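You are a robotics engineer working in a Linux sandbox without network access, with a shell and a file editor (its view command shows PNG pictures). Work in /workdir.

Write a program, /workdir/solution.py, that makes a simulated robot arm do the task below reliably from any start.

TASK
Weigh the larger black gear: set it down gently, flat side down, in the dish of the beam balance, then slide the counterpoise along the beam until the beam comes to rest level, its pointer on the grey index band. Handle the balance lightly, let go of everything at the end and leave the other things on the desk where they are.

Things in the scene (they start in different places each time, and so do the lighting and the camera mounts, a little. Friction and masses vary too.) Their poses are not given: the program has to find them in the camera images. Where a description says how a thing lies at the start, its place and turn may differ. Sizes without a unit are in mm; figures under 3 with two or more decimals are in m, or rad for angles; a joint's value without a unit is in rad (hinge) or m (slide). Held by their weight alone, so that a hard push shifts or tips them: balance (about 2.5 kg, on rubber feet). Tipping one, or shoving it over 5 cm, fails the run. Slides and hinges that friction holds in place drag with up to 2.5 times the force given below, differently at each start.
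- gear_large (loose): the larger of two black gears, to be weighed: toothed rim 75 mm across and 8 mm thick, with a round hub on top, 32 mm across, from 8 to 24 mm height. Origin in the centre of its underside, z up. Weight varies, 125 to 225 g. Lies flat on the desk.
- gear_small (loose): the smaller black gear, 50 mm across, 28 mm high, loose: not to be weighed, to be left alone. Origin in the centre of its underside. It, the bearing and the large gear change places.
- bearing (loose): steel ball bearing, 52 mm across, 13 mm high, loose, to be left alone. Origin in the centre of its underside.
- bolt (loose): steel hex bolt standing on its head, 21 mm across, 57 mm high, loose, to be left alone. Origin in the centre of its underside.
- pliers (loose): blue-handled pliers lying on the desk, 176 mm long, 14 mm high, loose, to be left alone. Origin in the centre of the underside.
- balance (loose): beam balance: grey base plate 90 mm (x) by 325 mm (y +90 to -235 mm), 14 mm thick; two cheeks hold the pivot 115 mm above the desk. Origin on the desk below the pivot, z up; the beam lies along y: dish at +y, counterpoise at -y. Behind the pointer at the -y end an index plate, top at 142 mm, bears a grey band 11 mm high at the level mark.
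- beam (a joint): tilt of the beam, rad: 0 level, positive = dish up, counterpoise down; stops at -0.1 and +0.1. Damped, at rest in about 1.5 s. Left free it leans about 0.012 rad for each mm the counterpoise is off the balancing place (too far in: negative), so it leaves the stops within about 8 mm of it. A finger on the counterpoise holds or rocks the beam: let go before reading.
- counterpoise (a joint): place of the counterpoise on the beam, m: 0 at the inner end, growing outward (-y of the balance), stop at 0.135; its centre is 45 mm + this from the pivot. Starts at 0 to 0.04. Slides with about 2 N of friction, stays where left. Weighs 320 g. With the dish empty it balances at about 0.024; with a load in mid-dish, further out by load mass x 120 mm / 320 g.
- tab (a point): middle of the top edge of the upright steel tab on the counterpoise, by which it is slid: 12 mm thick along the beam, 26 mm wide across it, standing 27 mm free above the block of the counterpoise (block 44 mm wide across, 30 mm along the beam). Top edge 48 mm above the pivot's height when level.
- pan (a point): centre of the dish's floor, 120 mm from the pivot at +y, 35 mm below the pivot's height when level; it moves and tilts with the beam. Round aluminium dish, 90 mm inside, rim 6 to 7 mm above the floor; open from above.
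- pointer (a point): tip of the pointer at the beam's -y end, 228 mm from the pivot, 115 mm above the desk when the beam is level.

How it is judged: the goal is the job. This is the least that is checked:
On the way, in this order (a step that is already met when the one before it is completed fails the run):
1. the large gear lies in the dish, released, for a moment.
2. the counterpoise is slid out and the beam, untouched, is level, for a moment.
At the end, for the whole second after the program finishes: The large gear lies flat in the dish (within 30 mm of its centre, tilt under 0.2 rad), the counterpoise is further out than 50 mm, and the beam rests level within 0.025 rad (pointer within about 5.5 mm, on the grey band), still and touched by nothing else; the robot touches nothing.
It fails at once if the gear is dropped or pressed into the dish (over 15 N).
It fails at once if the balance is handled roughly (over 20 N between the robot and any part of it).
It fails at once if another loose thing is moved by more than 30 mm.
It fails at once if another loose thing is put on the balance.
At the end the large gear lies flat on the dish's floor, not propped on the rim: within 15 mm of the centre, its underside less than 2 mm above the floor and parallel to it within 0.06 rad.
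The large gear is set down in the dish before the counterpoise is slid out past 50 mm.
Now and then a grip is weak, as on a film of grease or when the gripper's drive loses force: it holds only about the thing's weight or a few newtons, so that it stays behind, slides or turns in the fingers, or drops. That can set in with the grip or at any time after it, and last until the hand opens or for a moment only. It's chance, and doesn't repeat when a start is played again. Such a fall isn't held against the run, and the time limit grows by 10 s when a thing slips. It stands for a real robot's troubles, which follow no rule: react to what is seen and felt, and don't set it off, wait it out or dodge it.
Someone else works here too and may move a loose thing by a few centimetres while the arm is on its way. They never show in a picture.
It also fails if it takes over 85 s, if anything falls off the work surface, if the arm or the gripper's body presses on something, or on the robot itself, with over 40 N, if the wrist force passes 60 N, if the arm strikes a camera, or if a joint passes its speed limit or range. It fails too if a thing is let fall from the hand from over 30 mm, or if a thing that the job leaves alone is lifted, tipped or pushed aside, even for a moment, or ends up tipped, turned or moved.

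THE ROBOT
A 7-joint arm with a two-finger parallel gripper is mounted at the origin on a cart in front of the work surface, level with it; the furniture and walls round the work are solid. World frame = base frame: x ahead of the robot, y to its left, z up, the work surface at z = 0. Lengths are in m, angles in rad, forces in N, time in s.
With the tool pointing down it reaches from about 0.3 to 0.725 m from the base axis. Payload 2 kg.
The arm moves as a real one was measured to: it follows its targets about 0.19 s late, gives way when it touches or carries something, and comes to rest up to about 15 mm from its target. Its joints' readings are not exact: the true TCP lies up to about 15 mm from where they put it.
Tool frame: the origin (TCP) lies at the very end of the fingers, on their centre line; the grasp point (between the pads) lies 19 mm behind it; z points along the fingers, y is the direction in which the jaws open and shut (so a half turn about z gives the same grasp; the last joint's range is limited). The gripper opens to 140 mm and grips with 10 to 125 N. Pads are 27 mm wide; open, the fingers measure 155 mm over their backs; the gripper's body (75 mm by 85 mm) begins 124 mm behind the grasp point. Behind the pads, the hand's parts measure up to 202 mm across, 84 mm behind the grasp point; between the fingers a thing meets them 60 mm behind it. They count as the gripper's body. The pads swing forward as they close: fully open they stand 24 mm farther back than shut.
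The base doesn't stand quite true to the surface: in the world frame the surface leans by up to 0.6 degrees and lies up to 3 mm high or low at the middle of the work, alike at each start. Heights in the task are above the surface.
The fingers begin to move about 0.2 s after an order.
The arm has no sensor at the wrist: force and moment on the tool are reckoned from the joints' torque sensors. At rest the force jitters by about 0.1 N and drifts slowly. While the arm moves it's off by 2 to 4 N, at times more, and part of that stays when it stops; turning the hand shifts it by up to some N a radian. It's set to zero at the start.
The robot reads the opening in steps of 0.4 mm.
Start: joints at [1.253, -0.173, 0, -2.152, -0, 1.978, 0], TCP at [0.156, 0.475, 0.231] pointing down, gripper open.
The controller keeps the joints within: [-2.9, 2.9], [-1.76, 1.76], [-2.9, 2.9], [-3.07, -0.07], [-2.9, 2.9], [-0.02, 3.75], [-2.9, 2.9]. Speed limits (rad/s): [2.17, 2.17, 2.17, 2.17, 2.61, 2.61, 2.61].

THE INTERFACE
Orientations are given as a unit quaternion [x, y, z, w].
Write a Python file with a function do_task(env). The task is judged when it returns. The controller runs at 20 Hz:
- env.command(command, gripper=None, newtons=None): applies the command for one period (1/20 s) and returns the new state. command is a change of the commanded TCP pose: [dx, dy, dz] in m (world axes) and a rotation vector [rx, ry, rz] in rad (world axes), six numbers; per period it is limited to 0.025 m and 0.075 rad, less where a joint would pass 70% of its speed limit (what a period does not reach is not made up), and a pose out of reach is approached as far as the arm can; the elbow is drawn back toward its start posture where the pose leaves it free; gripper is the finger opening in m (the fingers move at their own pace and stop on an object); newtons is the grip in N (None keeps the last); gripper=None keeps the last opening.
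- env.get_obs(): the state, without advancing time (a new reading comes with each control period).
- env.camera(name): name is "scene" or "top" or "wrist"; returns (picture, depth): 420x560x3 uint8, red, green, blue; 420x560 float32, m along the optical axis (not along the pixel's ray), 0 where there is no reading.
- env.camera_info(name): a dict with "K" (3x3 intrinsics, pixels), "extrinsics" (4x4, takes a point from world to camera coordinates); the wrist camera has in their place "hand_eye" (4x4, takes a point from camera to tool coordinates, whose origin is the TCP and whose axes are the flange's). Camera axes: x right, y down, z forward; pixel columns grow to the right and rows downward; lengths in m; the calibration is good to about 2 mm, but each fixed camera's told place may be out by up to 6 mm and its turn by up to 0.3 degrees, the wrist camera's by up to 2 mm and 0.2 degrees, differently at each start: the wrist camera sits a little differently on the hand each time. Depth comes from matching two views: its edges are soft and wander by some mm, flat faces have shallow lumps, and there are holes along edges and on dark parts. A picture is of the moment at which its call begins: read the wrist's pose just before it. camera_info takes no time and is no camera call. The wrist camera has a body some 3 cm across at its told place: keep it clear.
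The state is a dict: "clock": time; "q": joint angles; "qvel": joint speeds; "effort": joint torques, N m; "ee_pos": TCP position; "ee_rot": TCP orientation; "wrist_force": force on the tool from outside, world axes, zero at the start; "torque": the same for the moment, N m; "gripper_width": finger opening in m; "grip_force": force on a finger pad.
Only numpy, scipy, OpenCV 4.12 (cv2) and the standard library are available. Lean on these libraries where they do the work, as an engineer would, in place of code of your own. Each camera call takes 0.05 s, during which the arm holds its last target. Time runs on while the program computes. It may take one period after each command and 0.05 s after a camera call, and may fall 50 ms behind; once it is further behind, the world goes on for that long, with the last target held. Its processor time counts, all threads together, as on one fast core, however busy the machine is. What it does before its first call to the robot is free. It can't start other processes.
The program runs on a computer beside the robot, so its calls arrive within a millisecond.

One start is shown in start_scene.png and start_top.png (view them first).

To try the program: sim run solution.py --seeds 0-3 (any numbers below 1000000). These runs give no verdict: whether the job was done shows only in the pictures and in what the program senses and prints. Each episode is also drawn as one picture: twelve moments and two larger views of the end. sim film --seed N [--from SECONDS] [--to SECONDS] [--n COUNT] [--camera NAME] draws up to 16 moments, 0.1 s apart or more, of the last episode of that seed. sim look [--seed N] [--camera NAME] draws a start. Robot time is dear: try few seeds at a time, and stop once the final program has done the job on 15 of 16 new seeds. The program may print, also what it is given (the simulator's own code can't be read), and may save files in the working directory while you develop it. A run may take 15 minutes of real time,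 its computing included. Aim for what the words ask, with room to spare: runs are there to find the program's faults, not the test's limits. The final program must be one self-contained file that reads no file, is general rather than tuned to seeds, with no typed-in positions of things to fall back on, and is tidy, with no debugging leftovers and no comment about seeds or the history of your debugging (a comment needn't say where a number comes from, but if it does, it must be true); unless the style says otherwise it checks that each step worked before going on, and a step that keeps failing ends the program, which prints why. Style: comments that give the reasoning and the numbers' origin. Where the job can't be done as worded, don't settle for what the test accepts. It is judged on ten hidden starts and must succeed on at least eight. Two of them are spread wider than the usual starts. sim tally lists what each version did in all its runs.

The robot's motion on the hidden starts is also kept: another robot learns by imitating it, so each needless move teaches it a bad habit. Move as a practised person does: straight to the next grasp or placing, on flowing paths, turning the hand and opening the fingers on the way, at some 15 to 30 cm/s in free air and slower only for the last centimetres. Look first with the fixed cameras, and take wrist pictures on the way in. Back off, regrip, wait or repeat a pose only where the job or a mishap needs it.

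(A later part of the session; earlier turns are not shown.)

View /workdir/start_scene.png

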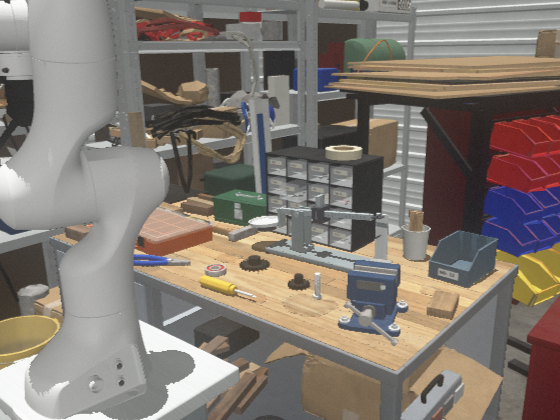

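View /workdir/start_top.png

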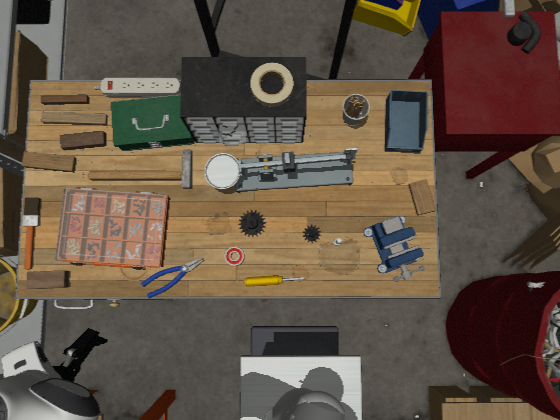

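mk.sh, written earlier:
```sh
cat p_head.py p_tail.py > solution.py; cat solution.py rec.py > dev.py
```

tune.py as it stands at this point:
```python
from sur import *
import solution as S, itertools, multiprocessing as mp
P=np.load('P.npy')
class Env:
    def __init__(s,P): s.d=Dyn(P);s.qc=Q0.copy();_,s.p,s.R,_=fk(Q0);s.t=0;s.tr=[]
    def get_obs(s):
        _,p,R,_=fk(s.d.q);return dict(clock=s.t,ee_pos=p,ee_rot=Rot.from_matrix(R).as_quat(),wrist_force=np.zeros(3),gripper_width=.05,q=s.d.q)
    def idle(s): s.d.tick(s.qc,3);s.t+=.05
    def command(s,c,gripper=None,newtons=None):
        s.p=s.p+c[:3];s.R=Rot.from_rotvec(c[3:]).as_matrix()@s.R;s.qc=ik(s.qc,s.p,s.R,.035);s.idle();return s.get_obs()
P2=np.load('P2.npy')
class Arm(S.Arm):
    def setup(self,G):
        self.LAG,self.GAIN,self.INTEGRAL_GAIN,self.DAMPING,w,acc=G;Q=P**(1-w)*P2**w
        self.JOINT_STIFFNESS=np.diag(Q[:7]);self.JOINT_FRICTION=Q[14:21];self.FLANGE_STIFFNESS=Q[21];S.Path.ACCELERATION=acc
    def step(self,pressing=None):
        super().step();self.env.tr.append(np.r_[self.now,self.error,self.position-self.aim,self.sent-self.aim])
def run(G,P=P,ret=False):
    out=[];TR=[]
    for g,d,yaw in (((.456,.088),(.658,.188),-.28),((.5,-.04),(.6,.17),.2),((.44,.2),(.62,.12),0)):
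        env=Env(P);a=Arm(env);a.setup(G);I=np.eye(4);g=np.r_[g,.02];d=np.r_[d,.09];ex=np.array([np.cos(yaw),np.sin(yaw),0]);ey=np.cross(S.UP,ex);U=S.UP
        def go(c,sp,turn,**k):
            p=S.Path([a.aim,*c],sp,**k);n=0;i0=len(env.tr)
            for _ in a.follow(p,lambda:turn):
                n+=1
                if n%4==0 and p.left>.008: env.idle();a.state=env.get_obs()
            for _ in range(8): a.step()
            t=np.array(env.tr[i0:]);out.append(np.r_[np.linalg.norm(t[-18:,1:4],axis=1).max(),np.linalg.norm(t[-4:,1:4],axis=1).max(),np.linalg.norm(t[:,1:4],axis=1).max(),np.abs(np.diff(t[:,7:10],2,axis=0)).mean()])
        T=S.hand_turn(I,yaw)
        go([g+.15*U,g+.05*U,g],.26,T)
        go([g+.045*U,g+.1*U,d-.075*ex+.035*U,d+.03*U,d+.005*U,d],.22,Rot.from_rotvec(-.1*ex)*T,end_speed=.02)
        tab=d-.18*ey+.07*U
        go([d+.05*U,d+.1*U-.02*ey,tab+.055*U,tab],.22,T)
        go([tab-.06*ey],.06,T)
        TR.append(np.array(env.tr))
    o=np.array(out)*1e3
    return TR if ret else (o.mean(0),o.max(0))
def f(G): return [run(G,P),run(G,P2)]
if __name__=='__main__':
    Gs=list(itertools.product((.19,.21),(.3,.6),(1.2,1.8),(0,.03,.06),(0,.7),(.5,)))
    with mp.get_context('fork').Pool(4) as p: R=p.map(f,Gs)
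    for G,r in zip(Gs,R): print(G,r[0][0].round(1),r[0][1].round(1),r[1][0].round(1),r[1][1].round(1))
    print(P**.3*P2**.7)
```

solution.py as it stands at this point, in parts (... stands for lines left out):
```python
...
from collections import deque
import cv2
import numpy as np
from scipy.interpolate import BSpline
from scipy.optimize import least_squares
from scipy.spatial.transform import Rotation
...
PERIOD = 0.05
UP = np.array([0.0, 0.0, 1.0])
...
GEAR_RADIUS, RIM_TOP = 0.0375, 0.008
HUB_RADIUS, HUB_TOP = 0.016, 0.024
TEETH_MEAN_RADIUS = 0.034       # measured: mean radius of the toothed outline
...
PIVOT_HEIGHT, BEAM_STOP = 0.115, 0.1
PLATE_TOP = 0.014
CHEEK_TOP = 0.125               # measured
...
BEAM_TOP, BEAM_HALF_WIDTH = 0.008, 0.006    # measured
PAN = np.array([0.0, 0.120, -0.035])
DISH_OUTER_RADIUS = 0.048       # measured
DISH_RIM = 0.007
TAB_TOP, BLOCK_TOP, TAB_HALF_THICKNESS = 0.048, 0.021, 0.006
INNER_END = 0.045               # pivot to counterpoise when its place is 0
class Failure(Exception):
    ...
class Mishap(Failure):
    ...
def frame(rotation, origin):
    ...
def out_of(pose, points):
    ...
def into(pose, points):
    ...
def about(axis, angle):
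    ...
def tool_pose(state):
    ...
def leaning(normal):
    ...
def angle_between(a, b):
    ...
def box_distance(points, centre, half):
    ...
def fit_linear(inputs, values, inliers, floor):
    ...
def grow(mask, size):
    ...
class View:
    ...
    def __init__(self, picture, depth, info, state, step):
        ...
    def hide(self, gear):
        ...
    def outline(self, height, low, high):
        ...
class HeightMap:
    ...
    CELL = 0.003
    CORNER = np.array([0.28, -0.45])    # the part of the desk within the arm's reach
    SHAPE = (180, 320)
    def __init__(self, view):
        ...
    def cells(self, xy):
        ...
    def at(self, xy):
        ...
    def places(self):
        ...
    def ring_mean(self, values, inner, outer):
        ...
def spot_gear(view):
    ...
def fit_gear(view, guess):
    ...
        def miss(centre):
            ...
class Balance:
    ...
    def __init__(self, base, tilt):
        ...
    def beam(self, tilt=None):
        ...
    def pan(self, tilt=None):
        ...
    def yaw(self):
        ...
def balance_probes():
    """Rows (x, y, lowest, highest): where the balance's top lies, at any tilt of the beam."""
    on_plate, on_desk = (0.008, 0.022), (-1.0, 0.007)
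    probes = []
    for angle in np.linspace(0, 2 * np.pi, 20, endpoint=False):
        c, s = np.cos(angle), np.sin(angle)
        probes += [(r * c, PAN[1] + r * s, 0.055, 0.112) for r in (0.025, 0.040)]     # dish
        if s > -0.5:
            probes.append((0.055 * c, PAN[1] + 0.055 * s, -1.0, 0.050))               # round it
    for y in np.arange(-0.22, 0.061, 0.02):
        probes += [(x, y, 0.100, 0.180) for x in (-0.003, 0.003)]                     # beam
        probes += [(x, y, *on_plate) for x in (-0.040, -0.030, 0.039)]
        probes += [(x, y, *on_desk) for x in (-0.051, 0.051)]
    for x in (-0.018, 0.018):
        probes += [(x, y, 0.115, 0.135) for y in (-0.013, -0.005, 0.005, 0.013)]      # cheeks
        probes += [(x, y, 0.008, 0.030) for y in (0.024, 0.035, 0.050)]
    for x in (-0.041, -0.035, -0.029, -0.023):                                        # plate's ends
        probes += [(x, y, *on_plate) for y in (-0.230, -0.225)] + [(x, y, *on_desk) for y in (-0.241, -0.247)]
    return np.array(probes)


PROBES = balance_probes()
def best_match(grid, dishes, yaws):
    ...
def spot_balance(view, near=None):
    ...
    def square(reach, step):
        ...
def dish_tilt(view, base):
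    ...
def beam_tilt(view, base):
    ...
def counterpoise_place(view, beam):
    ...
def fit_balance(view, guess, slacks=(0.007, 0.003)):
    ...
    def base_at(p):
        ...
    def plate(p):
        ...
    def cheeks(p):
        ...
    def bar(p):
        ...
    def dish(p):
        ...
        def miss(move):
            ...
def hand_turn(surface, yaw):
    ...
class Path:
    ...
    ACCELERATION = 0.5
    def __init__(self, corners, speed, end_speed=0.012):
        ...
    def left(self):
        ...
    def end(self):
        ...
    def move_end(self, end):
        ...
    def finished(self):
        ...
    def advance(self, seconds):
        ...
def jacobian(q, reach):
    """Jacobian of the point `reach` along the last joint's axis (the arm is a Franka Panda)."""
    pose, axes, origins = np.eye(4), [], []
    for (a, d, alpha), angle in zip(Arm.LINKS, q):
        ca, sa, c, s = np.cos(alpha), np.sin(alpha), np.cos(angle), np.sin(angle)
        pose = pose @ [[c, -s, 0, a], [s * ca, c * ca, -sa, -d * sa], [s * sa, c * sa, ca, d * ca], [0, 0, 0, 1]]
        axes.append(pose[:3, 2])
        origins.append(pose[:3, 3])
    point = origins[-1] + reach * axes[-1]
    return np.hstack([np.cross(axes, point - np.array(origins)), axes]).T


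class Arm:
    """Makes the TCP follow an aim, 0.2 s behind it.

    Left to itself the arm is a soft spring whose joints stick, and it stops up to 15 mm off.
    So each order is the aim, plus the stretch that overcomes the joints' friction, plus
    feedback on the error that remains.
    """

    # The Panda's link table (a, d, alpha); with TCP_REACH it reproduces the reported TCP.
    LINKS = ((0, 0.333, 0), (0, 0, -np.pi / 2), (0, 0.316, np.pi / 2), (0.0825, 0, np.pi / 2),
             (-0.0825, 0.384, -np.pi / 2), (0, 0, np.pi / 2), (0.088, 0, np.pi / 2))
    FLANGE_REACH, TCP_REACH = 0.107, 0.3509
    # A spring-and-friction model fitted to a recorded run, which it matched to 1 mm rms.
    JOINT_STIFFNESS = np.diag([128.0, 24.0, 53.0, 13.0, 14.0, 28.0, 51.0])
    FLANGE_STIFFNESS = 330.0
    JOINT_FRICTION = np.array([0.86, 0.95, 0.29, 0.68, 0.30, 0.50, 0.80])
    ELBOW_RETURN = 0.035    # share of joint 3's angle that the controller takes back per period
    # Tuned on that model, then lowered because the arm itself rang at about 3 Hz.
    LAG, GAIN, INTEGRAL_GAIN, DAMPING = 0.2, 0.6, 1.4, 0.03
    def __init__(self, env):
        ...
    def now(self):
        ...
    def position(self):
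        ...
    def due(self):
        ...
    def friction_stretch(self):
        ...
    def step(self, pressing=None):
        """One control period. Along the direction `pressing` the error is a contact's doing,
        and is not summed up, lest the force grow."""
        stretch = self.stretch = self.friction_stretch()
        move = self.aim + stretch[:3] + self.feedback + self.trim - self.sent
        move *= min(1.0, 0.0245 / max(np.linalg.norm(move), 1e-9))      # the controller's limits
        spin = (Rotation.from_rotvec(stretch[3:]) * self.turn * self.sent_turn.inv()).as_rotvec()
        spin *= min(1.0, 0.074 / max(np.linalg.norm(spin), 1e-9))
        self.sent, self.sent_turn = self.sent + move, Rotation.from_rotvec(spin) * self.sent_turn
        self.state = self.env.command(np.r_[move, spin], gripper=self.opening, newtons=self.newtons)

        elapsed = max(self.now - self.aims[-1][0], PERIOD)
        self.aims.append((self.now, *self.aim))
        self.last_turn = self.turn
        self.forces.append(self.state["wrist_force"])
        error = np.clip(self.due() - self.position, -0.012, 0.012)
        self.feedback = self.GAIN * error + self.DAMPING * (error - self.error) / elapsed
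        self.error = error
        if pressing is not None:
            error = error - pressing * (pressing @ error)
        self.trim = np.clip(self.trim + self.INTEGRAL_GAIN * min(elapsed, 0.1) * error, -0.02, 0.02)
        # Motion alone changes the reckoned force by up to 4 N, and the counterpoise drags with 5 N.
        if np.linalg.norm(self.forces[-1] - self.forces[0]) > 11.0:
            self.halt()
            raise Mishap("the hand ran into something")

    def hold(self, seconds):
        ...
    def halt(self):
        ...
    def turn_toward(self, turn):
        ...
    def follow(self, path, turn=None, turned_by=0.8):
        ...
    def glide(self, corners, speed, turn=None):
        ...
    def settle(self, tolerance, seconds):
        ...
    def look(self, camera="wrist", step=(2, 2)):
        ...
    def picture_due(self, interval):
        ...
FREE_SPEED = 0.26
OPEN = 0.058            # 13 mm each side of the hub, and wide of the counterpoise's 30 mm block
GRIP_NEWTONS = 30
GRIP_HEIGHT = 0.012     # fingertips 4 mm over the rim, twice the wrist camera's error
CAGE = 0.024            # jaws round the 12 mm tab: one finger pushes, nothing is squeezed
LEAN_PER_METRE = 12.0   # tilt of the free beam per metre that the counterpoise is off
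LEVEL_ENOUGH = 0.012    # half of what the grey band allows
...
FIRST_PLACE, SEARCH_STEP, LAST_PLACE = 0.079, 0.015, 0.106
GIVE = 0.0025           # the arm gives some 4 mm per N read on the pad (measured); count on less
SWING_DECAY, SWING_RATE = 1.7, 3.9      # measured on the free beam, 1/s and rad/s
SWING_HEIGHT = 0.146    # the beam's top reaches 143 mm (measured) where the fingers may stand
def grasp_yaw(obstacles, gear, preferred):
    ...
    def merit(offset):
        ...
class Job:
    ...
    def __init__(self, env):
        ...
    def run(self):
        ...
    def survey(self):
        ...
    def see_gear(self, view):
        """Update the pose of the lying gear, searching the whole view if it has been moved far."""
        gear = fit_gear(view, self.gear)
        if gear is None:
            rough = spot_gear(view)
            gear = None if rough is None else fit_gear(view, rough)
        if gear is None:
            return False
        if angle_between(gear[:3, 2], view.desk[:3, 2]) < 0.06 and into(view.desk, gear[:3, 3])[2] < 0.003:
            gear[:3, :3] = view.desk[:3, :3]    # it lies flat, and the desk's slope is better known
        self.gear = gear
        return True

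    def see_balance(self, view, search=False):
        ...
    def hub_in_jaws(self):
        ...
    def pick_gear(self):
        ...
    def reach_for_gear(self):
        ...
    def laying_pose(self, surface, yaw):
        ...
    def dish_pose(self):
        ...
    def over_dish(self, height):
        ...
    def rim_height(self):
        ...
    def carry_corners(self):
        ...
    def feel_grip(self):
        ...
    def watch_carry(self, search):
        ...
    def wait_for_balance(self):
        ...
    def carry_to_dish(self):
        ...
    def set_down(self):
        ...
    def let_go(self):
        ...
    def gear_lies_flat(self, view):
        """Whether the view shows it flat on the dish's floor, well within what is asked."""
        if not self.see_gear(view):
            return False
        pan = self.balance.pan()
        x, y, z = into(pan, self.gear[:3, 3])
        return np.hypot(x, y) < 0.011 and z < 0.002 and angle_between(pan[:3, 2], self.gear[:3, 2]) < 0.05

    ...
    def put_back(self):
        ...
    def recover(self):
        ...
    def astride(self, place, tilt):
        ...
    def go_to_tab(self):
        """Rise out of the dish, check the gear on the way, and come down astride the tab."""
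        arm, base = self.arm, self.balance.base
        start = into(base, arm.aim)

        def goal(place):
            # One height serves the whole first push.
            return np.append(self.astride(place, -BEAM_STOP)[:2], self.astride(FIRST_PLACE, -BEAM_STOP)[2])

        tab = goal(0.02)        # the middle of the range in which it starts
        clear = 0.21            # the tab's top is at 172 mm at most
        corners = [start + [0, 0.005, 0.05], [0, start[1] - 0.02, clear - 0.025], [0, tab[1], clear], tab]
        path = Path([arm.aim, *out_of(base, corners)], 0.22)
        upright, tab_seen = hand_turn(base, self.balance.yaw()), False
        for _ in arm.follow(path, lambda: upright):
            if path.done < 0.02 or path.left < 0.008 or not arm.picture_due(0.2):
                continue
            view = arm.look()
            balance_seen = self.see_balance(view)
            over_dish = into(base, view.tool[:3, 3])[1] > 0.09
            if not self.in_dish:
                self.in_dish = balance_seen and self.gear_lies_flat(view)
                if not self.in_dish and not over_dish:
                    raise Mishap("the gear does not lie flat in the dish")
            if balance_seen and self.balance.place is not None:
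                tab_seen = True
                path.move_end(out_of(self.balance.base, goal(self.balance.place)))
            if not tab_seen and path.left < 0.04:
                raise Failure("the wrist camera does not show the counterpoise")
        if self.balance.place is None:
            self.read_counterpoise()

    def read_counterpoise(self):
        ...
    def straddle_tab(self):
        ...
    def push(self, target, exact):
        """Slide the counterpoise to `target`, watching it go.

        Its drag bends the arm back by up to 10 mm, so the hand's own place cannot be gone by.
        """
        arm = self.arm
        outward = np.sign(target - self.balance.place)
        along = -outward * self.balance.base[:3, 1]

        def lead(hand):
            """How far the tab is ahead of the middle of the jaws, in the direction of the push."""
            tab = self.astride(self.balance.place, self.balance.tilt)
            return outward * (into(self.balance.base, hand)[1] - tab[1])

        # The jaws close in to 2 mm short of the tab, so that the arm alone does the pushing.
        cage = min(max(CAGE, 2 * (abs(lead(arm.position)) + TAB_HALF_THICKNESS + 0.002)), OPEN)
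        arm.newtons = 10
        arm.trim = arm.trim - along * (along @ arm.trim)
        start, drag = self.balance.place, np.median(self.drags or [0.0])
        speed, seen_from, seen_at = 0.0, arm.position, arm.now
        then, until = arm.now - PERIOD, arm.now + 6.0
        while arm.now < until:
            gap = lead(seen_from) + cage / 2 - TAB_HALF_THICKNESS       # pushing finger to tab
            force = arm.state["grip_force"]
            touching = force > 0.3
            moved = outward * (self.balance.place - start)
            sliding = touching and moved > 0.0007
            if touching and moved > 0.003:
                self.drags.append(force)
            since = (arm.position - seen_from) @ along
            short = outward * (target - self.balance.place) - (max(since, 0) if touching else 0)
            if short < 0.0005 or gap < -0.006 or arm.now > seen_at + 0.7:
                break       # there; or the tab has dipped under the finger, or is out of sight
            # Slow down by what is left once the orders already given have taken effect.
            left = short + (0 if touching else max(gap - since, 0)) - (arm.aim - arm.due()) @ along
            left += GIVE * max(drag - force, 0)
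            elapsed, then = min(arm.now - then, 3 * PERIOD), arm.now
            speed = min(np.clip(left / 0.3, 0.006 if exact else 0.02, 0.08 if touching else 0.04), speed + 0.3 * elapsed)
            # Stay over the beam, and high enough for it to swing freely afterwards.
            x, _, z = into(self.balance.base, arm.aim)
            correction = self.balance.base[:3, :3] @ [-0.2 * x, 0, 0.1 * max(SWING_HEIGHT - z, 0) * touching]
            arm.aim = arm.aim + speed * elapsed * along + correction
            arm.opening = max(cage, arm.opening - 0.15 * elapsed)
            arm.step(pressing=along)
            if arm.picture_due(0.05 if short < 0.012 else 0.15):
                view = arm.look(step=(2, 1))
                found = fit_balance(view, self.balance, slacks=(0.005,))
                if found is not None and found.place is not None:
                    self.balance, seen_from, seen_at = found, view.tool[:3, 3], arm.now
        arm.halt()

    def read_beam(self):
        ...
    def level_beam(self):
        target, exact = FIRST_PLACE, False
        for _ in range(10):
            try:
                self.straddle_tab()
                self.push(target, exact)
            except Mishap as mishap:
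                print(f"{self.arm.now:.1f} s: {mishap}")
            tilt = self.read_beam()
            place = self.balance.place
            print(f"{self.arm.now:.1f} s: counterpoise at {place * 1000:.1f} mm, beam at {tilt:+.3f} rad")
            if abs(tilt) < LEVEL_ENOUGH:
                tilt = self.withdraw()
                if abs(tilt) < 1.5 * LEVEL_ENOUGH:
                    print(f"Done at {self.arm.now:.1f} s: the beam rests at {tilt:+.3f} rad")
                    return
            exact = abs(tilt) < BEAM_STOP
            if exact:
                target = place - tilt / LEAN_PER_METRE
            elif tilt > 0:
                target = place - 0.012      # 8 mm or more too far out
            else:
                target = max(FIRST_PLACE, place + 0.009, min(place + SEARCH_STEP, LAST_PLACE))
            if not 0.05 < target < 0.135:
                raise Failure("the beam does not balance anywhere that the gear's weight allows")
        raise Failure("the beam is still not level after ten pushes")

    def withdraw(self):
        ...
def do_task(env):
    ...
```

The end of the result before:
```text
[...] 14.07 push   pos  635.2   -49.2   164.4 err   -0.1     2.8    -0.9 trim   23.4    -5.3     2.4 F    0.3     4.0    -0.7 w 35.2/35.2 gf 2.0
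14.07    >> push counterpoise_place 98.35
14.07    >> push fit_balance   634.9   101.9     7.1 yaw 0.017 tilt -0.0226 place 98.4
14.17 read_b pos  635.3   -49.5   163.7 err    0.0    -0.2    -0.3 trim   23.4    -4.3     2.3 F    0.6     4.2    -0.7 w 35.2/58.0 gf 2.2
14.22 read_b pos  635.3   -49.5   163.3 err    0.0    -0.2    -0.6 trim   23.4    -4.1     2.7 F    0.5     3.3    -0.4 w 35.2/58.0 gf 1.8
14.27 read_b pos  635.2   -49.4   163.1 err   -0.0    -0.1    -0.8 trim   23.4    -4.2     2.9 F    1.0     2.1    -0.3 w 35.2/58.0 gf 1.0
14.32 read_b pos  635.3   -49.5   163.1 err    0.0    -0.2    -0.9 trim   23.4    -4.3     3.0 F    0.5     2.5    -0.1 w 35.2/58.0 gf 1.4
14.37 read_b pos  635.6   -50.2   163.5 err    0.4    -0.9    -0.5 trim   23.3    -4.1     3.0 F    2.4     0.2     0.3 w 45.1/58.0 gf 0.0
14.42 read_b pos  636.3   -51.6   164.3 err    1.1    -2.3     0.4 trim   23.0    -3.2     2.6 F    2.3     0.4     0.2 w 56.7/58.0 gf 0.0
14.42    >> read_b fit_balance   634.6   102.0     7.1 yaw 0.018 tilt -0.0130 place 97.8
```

```bash
cd /workdir && python3 - <<'E'
def sub(f,a,b):
    s=open(f).read(); assert s.count(a)==1,(a,s.count(a)); open(f,'w').write(s.replace(a,b))
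T='p_tail.py';H='p_head.py'
sub(T,"    # Tuned on that model, then lowered because the arm itself rang at about 3 Hz.\n","    # Gains chosen on that model and kept low, for with higher ones the arm rings at about 3 Hz.\n")
sub(T,"        self.trim = np.clip(self.trim + self.INTEGRAL_GAIN * min(elapsed, 0.1) * error, -0.02, 0.02)\n",
"        self.trim = np.clip(self.trim + self.INTEGRAL_GAIN * min(elapsed, 0.1) * error, -0.025, 0.025)\n")
sub(T,"        arm.trim = arm.trim - along * (along @ arm.trim)\n",
"""        # Take up the slack in the order but for 3 mm, lest the hand lurch at the closing jaws.
        slack = -along @ arm.trim
        arm.trim = arm.trim + along * (slack - np.clip(slack, 0.0, 0.003))
""")
sub(T,"""        pose = pose @ [[c, -s, 0, a], [s * ca, c * ca, -sa, -d * sa], [s * sa, c * sa, ca, d * ca], [0, 0, 0, 1]]
""","""        pose = pose @ [[c, -s, 0, a], [s * ca, c * ca, -sa, -d * sa],
                       [s * sa, c * sa, ca, d * ca], [0, 0, 0, 1]]
""")
sub(T,"""        if angle_between(gear[:3, 2], view.desk[:3, 2]) < 0.06 and into(view.desk, gear[:3, 3])[2] < 0.003:
""","""        on_desk = into(view.desk, gear[:3, 3])[2] < 0.003
        if on_desk and angle_between(gear[:3, 2], view.desk[:3, 2]) < 0.06:
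""")
sub(T,"""        return np.hypot(x, y) < 0.011 and z < 0.002 and angle_between(pan[:3, 2], self.gear[:3, 2]) < 0.05
""","""        tilt = angle_between(pan[:3, 2], self.gear[:3, 2])
        return np.hypot(x, y) < 0.011 and z < 0.002 and tilt < 0.05
""")
sub(T,"""            # One height serves the whole first push.
            return np.append(self.astride(place, -BEAM_STOP)[:2], self.astride(FIRST_PLACE, -BEAM_STOP)[2])
""","""            height = self.astride(FIRST_PLACE, -BEAM_STOP)[2]   # serves the whole first push
            return np.append(self.astride(place, -BEAM_STOP)[:2], height)
""")
sub(T,"""        corners = [start + [0, 0.005, 0.05], [0, start[1] - 0.02, clear - 0.025], [0, tab[1], clear], tab]
""","""        corners = [start + [0, 0.005, 0.05], [0, start[1] - 0.02, clear - 0.025],
                   [0, tab[1], clear], tab]
""")
sub(T,"""                wave = np.exp(np.interp(self.balance.place, SWING_PLACES, SWINGS) * (times[free] - times[-1]))
""","""                rate = np.interp(self.balance.place, SWING_PLACES, SWINGS)
                wave = np.exp(rate * (times[free] - times[-1]))
""")
sub(T,"""            print(f"{self.arm.now:.1f} s: counterpoise at {place * 1000:.1f} mm, beam at {tilt:+.3f} rad")
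""","""            print(f"{self.arm.now:.1f} s: counterpoise {place * 1000:.1f} mm, beam {tilt:+.3f} rad")
""")
sub(H,"""        probes += [(x, y, *on_plate) for y in (-0.230, -0.225)] + [(x, y, *on_desk) for y in (-0.241, -0.247)]
""","""        probes += [(x, y, *on_plate) for y in (-0.230, -0.225)]
        probes += [(x, y, *on_desk) for y in (-0.241, -0.247)]
""")
E
sh mk.sh; python3 -c "import solution"; sim run solution.py --seeds 100-103
```

```text
seed 100: ran (20.87 s, 0.12 s of it while the program computed)
  peaks (forces smoothed over 0.04 s; joint_speed as a share of its limit): {'wrist_N': 5.27, 'joint_speed': 0.26}
  printed:
    4.6 s: the gear slipped out of the fingers
    16.1 s: counterpoise 80.6 mm, beam -0.063 rad
    18.7 s: counterpoise 85.6 mm, beam -0.003 rad
    Done at 19.6 s: the beam rests at -0.004 rad
seed 101: ran (18.95 s, 0.1 s of it while the program computed)
  peaks (forces smoothed over 0.04 s; joint_speed as a share of its limit): {'wrist_N': 4.84, 'joint_speed': 0.38}
  printed:
    13.2 s: counterpoise 78.2 mm, beam +0.078 rad
    16.8 s: counterpoise 72.6 mm, beam -0.001 rad
    Done at 17.6 s: the beam rests at -0.001 rad
seed 102: ran (19.05 s, 0.3 s of it while the program computed)
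  peaks (forces smoothed over 0.04 s; joint_speed as a share of its limit): {'wrist_N': 4.57, 'joint_speed': 0.42}; upsets: ['gear_large was moved 26 mm at 1.6 s']
  printed:
    13.2 s: counterpoise 79.1 mm, beam +0.074 rad
    16.9 s: counterpoise 73.0 mm, beam -0.010 rad
    Done at 17.8 s: the beam rests at -0.010 rad
seed 103: ran (19.68 s, 0.23 s of it while the program computed)
  peaks (forces smoothed over 0.04 s; joint_speed as a share of its limit): {'wrist_N': 5.15, 'joint_speed': 0.33}; upsets: ['gear_large was moved 18 mm at 2.4 s']
  printed:
    15.0 s: counterpoise 80.2 mm, beam -0.065 rad
    17.5 s: counterpoise 85.3 mm, beam +0.000 rad
    Done at 18.4 s: the beam rests at -0.001 rad
seed 100 drawn, picture: /workdir/pics/film_26_100.png
seed 101 drawn, picture: /workdir/pics/film_26_101.png
seed 102 drawn, picture: /workdir/pics/film_26_102.png
seed 103 drawn, picture: /workdir/pics/film_26_103.png
4 run
```

View /workdir/pics/film_26_100.png

View /workdir/pics/film_26_102.png

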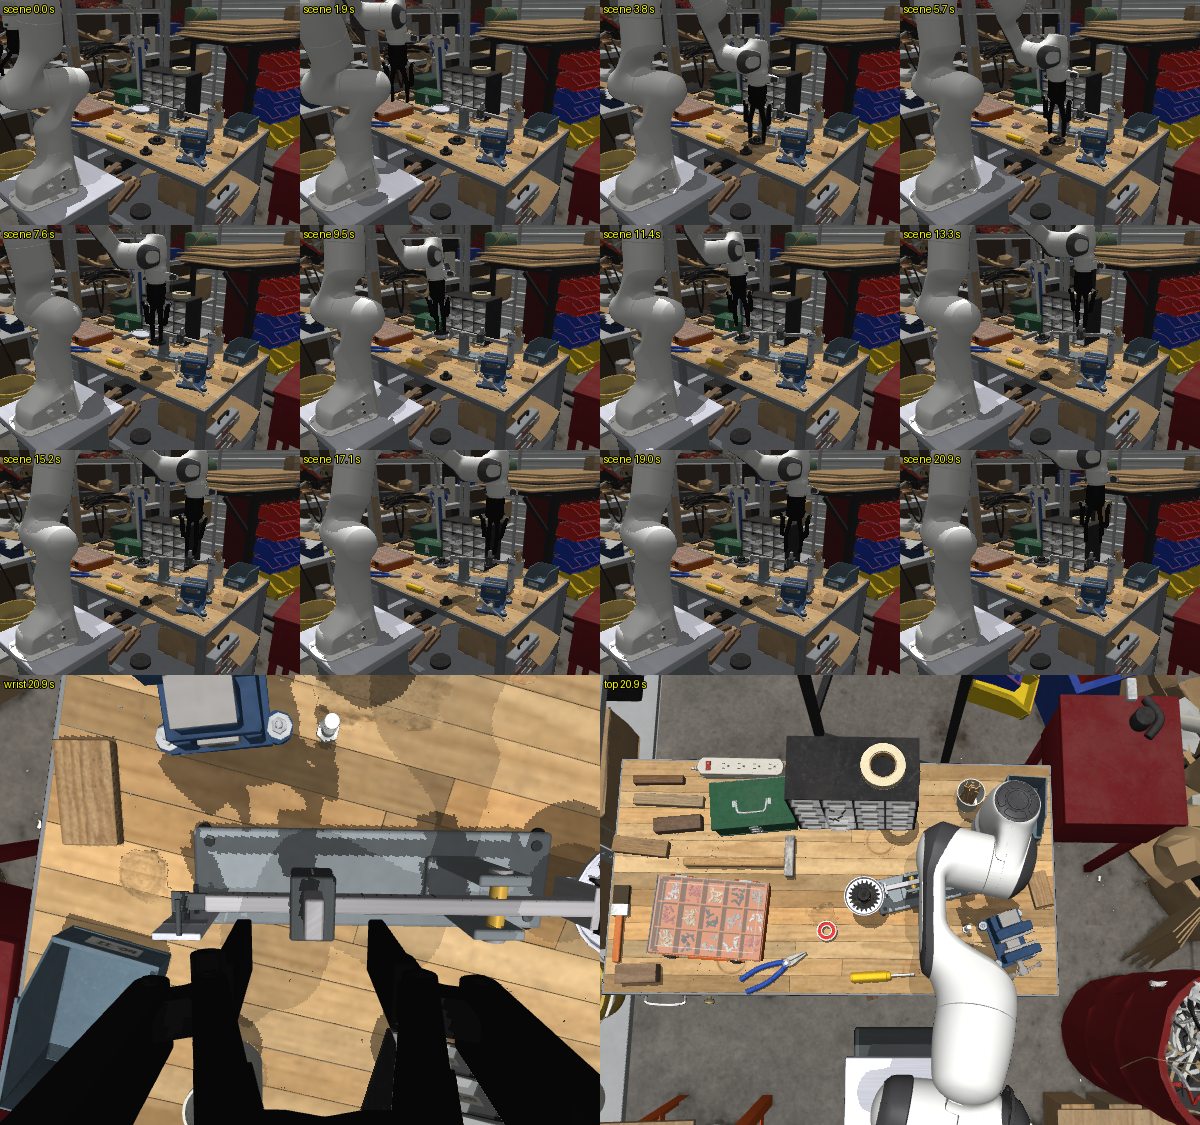

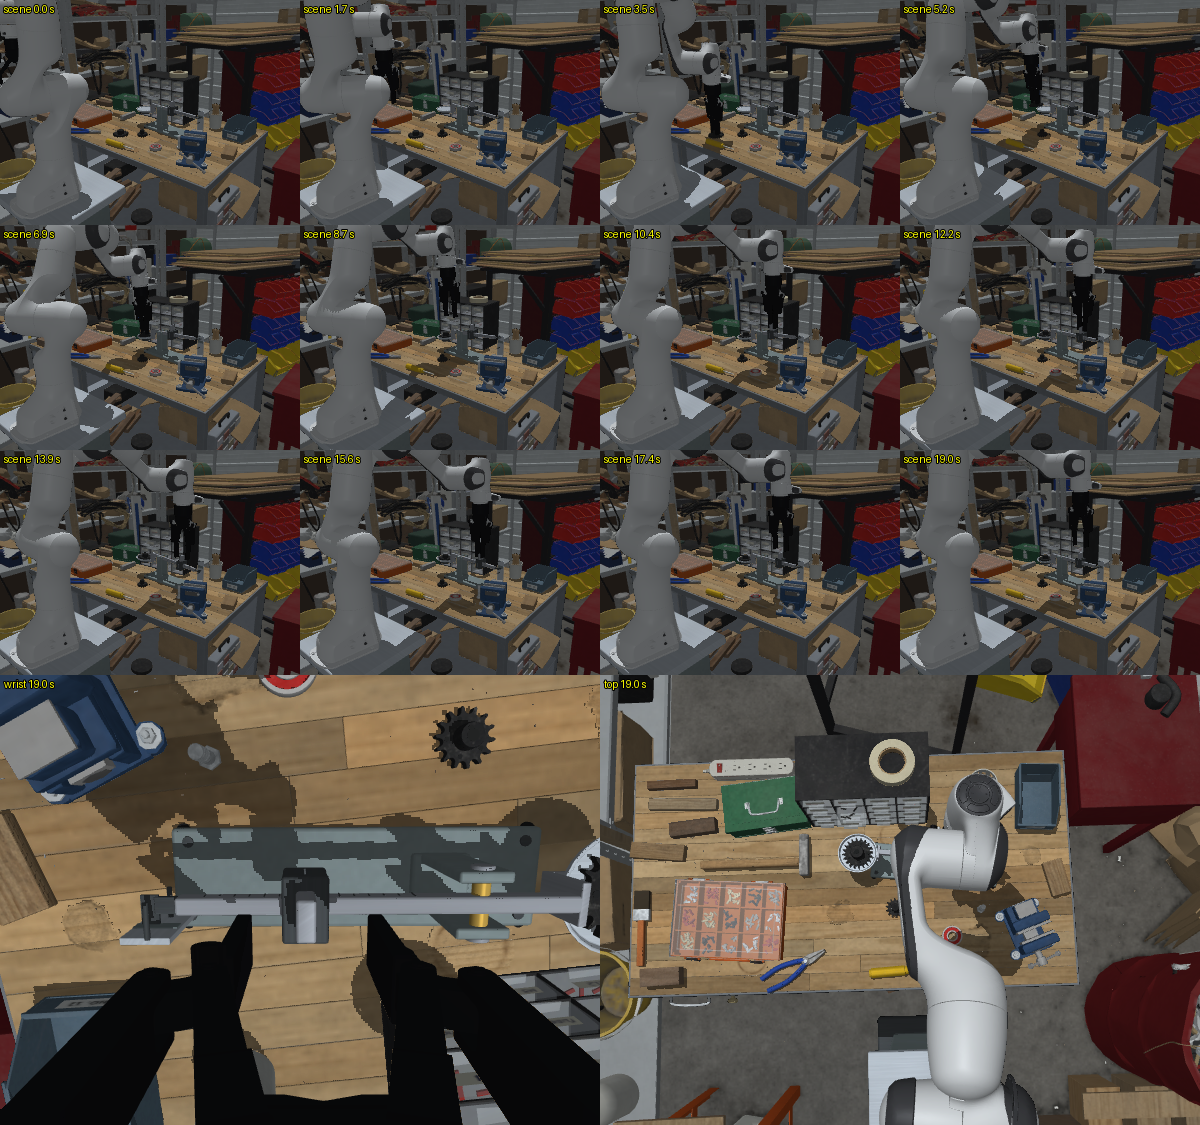

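```bash
cd /workdir && sim film --seed 100 --from 3.8 --to 6.2 --n 16 --camera wrist; grep -rh "upsets" /tmp/bash_jobs.*/*/stdout | sort | uniq | cut -c1-220 | head -30
```

```text
picture: /workdir/pics/part_0_100.png
```

View /workdir/pics/part_0_100.png

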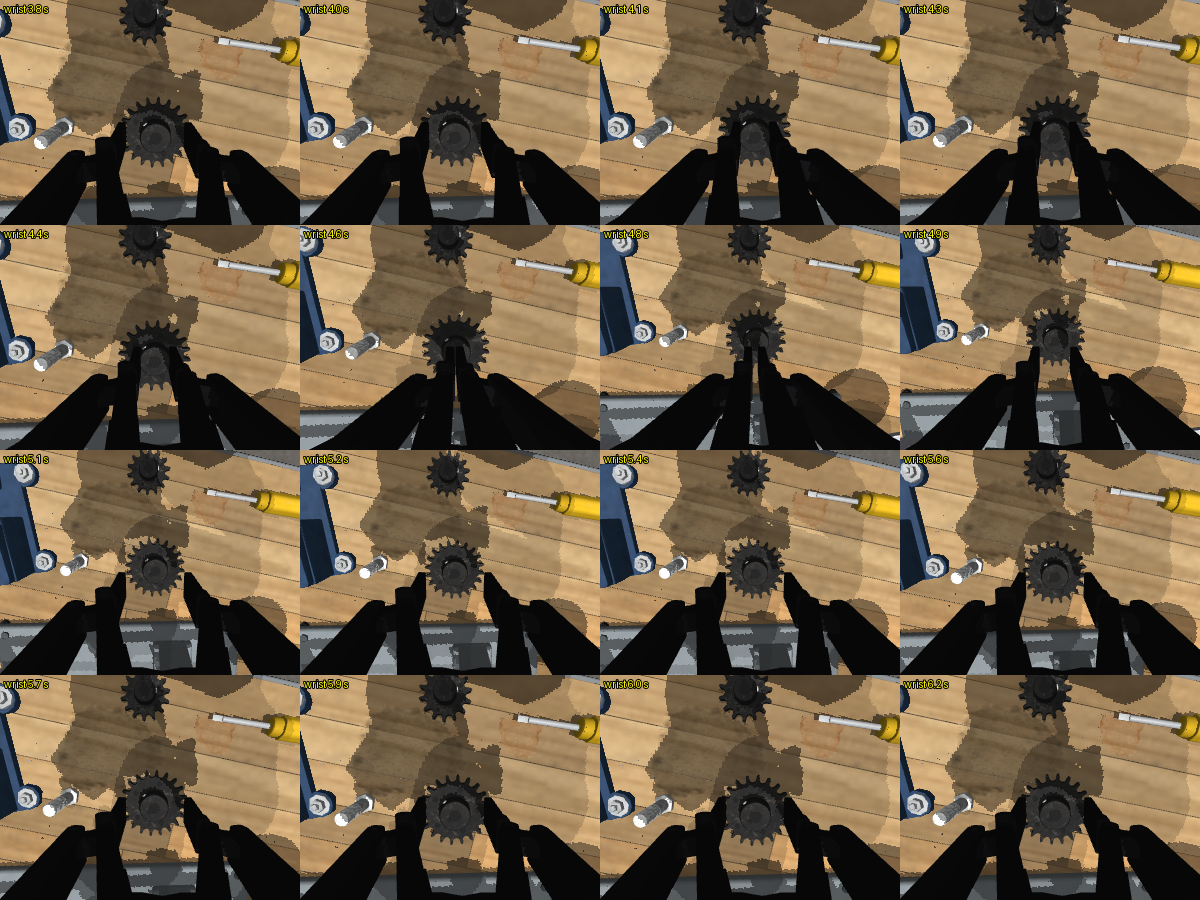

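```bash
cd /workdir && sim run solution.py --seeds 104-109
```

```text
seed 104: ran (19.18 s, 0.08 s of it while the program computed)
  peaks (forces smoothed over 0.04 s; joint_speed as a share of its limit): {'wrist_N': 4.46, 'joint_speed': 0.29}
  printed:
    12.0 s: counterpoise 79.1 mm, beam -0.100 rad
    14.4 s: counterpoise 92.4 mm, beam -0.044 rad
    17.0 s: counterpoise 96.3 mm, beam +0.004 rad
    Done at 17.9 s: the beam rests at +0.003 rad
seed 105: ran (18.7 s, 0.15 s of it while the program computed)
  peaks (forces smoothed over 0.04 s; joint_speed as a share of its limit): {'wrist_N': 5.73, 'joint_speed': 0.34}; upsets: ['gear_large was moved 29 mm at 1.7 s']
  printed:
    12.1 s: counterpoise 81.2 mm, beam -0.100 rad
    14.3 s: counterpoise 94.9 mm, beam -0.061 rad
    16.5 s: counterpoise 99.1 mm, beam -0.006 rad
    Done at 17.4 s: the beam rests at -0.009 rad
seed 106: ran (18.02 s, 0.12 s of it while the program computed)
  peaks (forces smoothed over 0.04 s; joint_speed as a share of its limit): {'wrist_N': 6.03, 'joint_speed': 0.32}
  printed:
    13.3 s: counterpoise 79.4 mm, beam -0.082 rad
    15.8 s: counterpoise 85.6 mm, beam -0.003 rad
    Done at 16.7 s: the beam rests at -0.004 rad
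seed 107: ran (21.53 s, 0.18 s of it while the program computed)
  peaks (forces smoothed over 0.04 s; joint_speed as a share of its limit): {'wrist_N': 4.26, 'joint_speed': 0.33}
  printed:
    12.9 s: counterpoise 79.7 mm, beam -0.100 rad
    15.9 s: counterpoise 96.5 mm, beam +0.082 rad
    19.3 s: counterpoise 89.3 mm, beam -0.007 rad
    Done at 20.2 s: the beam rests at -0.006 rad
seed 108: ran (24.69 s, 0.09 s of it while the program computed)
  peaks (forces smoothed over 0.04 s; joint_speed as a share of its limit): {'wrist_N': 6.13, 'joint_speed': 0.31}; upsets: ['gear_large was moved 27 mm at 2.3 s']
  printed:
    13.9 s: counterpoise 80.2 mm, beam -0.100 rad
    16.1 s: counterpoise 93.6 mm, beam -0.100 rad
    19.0 s: counterpoise 104.8 mm, beam +0.037 rad
    22.5 s: counterpoise 102.5 mm, beam +0.005 rad
    Done at 23.4 s: the beam rests at +0.006 rad
seed 109: ran (17.92 s, 0.12 s of it while the program computed)
  peaks (forces smoothed over 0.04 s; joint_speed as a share of its limit): {'wrist_N': 4.67, 'joint_speed': 0.28}
  printed:
    13.5 s: counterpoise 80.8 mm, beam -0.100 rad
    15.7 s: counterpoise 93.0 mm, beam -0.010 rad
    Done at 16.6 s: the beam rests at -0.012 rad
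seed 104 drawn, picture: /workdir/pics/film_32_104.png
seed 105 drawn, picture: /workdir/pics/film_32_105.png
seed 106 drawn, picture: /workdir/pics/film_32_106.png
seed 107 drawn, picture: /workdir/pics/film_32_107.png
seed 108 drawn, picture: /workdir/pics/film_32_108.png
seed 109 drawn, picture: /workdir/pics/film_32_109.png
6 run
```

```bash
cd /workdir && sim run solution.py --seeds 110-115; sim tally | tail -3
```

```text
seed 110: ran (20.38 s, 0.18 s of it while the program computed)
  peaks (forces smoothed over 0.04 s; joint_speed as a share of its limit): {'wrist_N': 4.9, 'joint_speed': 0.37}
  printed:
    12.7 s: counterpoise 78.8 mm, beam -0.100 rad
    15.1 s: counterpoise 91.5 mm, beam +0.050 rad
    18.2 s: counterpoise 87.6 mm, beam -0.003 rad
    Done at 19.1 s: the beam rests at -0.002 rad
seed 111: ran (22.37 s, 0.32 s of it while the program computed)
  peaks (forces smoothed over 0.04 s; joint_speed as a share of its limit): {'wrist_N': 4.93, 'joint_speed': 0.4}
  printed:
    12.4 s: counterpoise 79.2 mm, beam -0.100 rad
    14.5 s: counterpoise 93.5 mm, beam -0.100 rad
    16.8 s: counterpoise 103.9 mm, beam +0.015 rad
    20.2 s: counterpoise 101.8 mm, beam -0.009 rad
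    Done at 21.1 s: the beam rests at -0.008 rad
seed 112: ran (19.67 s, 0.12 s of it while the program computed)
  peaks (forces smoothed over 0.04 s; joint_speed as a share of its limit): {'wrist_N': 6.51, 'joint_speed': 0.4}
  printed:
    12.5 s: counterpoise 79.5 mm, beam -0.100 rad
    15.0 s: counterpoise 94.3 mm, beam -0.038 rad
    17.5 s: counterpoise 97.7 mm, beam -0.000 rad
    Done at 18.4 s: the beam rests at -0.003 rad
seed 113: ran (18.47 s, 0.28 s of it while the program computed)
  peaks (forces smoothed over 0.04 s; joint_speed as a share of its limit): {'wrist_N': 6.29, 'joint_speed': 0.41}
  printed:
    12.1 s: counterpoise 80.8 mm, beam -0.100 rad
    13.8 s: counterpoise 93.9 mm, beam -0.100 rad
    16.3 s: counterpoise 104.9 mm, beam -0.003 rad
    Done at 17.2 s: the beam rests at -0.003 rad
seed 114: ran (18.28 s, 0.33 s of it while the program computed)
  peaks (forces smoothed over 0.04 s; joint_speed as a share of its limit): {'wrist_N': 4.84, 'joint_speed': 0.4}
  printed:
    12.7 s: counterpoise 79.6 mm, beam +0.047 rad
    16.1 s: counterpoise 76.0 mm, beam +0.004 rad
    Done at 17.0 s: the beam rests at +0.005 rad
seed 115: ran (23.75 s, 0.2 s of it while the program computed)
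  peaks (forces smoothed over 0.04 s; joint_speed as a share of its limit): {'wrist_N': 4.87, 'joint_speed': 0.39}
  printed:
    12.2 s: counterpoise 79.4 mm, beam -0.100 rad
    14.2 s: counterpoise 92.7 mm, beam -0.100 rad
    16.8 s: counterpoise 105.0 mm, beam +0.022 rad
    18.9 s: counterpoise 104.1 mm, beam +0.020 rad
    21.6 s: counterpoise 102.4 mm, beam -0.005 rad
    Done at 22.4 s: the beam rests at -0.004 rad
seed 110 drawn, picture: /workdir/pics/film_38_110.png
seed 111 drawn, picture: /workdir/pics/film_38_111.png
seed 112 drawn, picture: /workdir/pics/film_38_112.png
seed 113 drawn, picture: /workdir/pics/film_38_113.png
seed 114 drawn, picture: /workdir/pics/film_38_114.png
seed 115 drawn, picture: /workdir/pics/film_38_115.png
6 run
version 10, fb.py: 1 runs, on seeds 17; peak wrist force 5 N, highest fall 60 mm, largest shift of a thing to be left alone 0 mm
version 11, fc.py: 1 runs, on seeds 18; peak wrist force 6 N, highest fall 9 mm, largest shift of a thing to be left alone 0 mm
version 12, solution.py as it stands: 16 runs, on seeds 100-115; peak wrist force 6 N, highest fall 0 mm, largest shift of a thing to be left alone 0 mm
```

```bash
cd /workdir && python3 - <<'E'
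import cv2,glob,numpy as np
top=[];wr=[]
for s in range(100,116):
    im=cv2.imread(glob.glob(f'pics/film_*_{s}.png')[0])
    t=cv2.resize(im[790:1000,740:1080],None,fx=1.15,fy=1.15); w=cv2.resize(im[675:1125,0:600],(390,292))
    for a in (t,w): cv2.putText(a,str(s),(5,30),0,.7,(0,255,255),2)
    top.append(t);wr.append(w)
for n,L in (('endtop',top),('endwrist',wr)):
    cv2.imwrite(n+'.png',np.vstack([np.hstack(L[i:i+4]) for i in range(0,16,4)]))
E
```

View /workdir/endtop.png

View /workdir/endwrist.png

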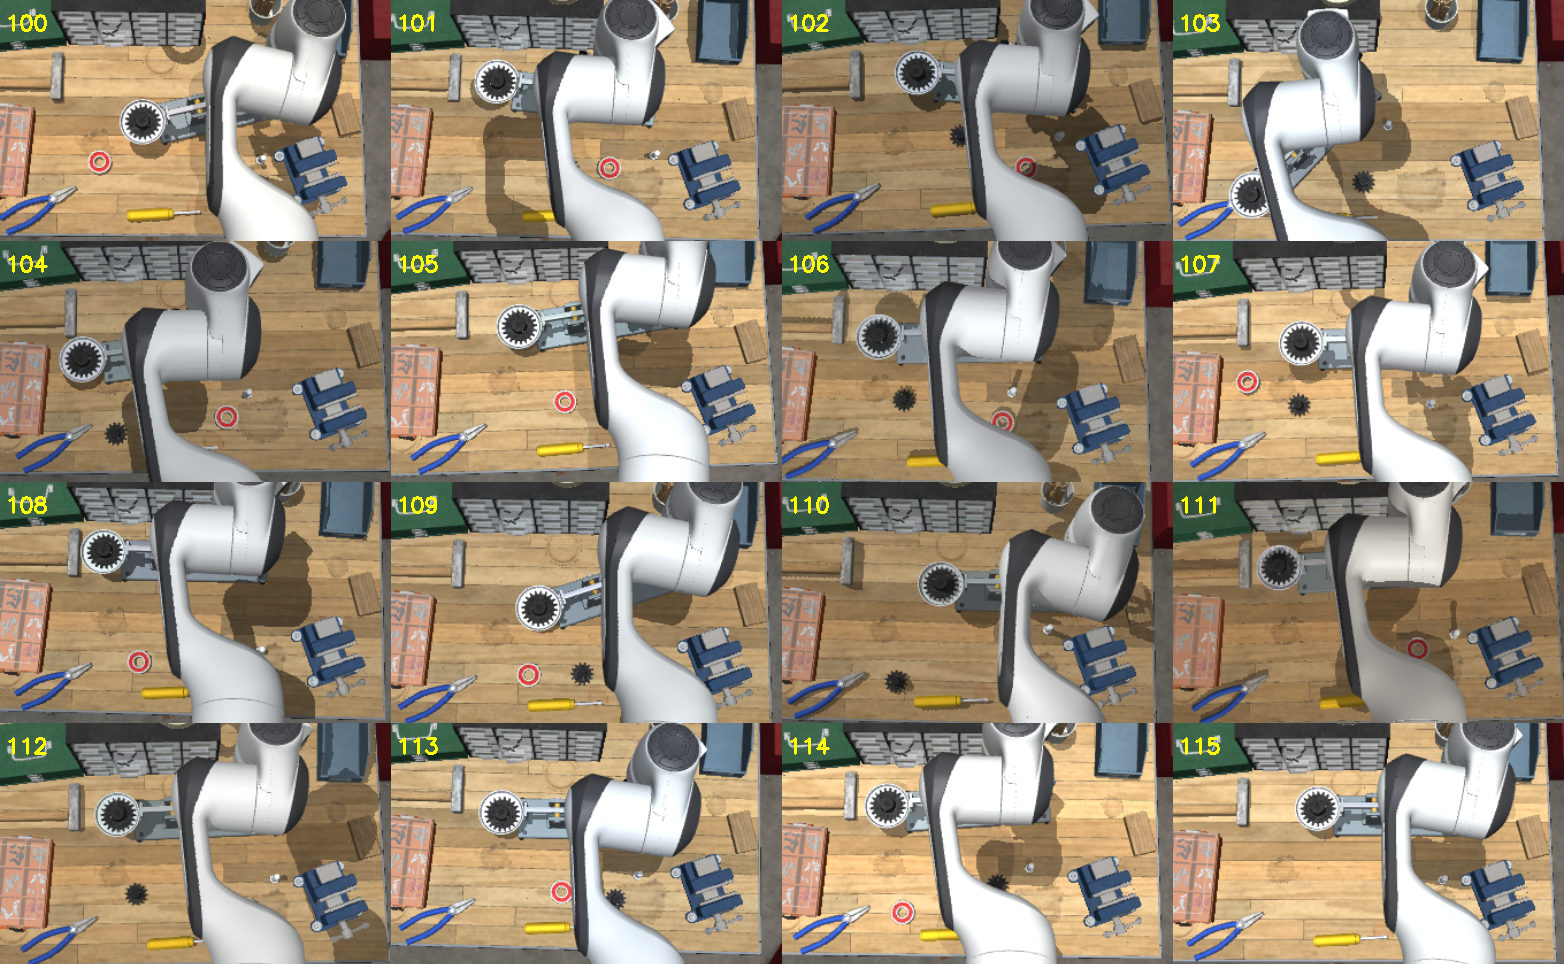

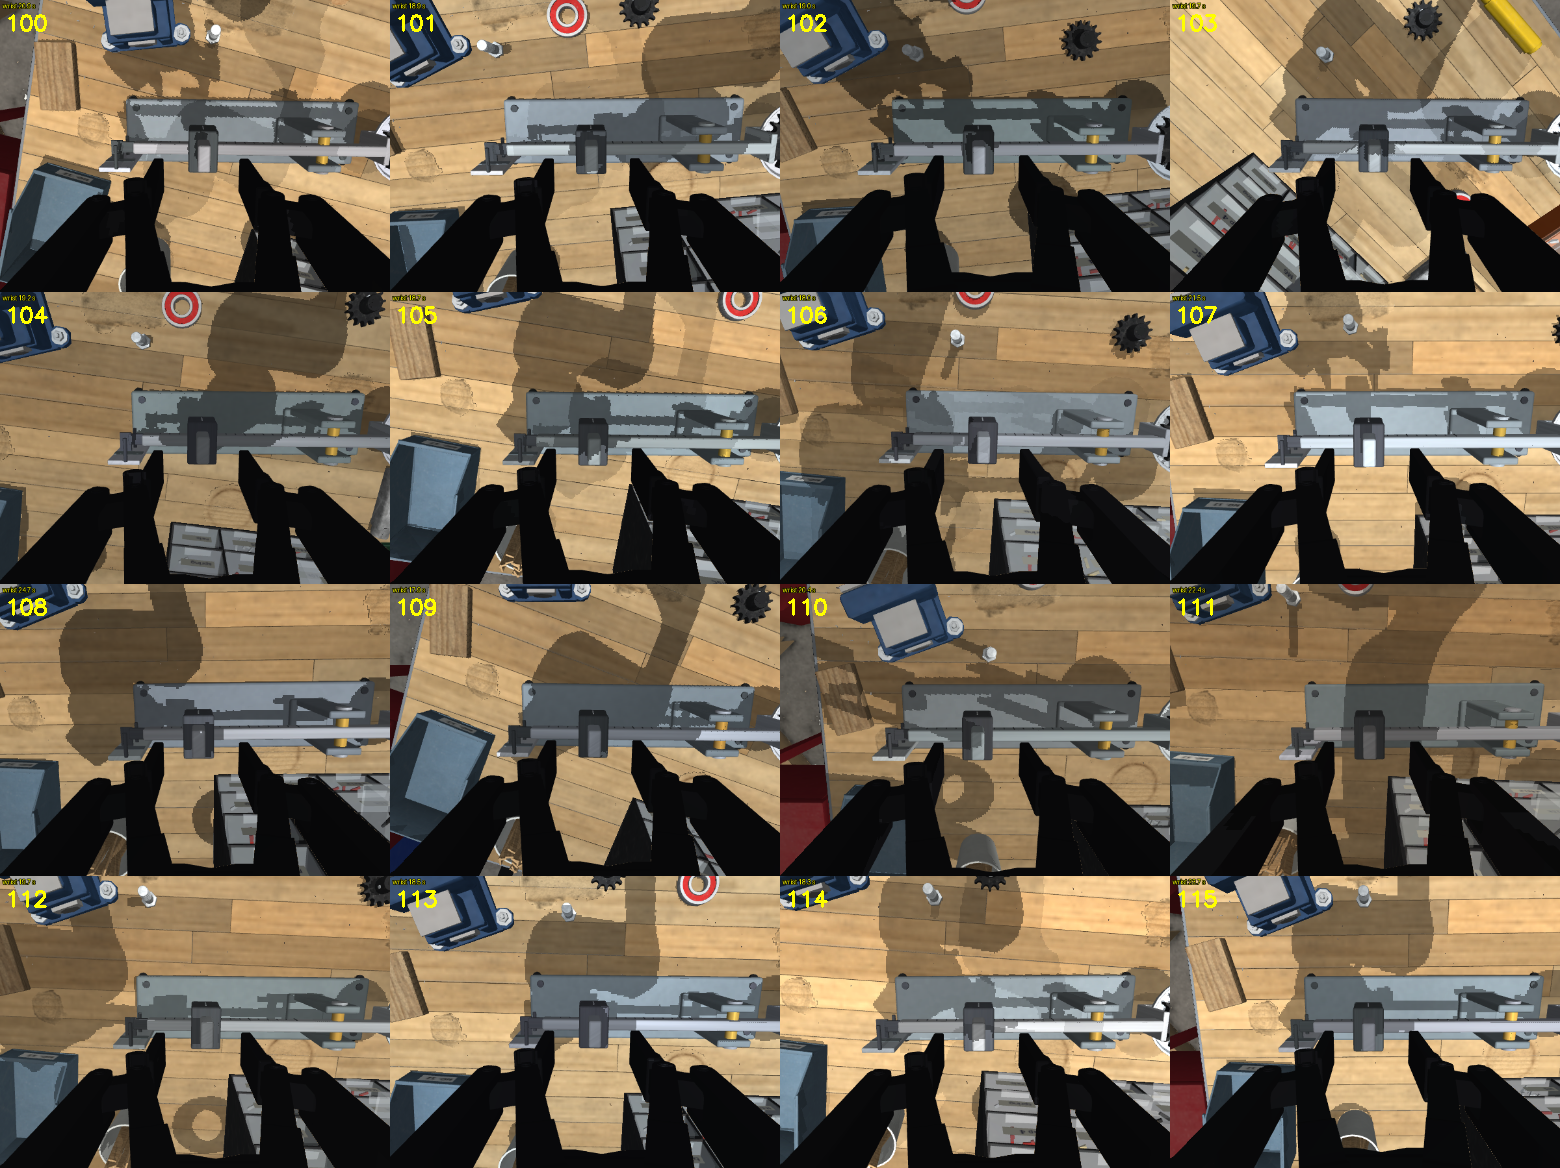

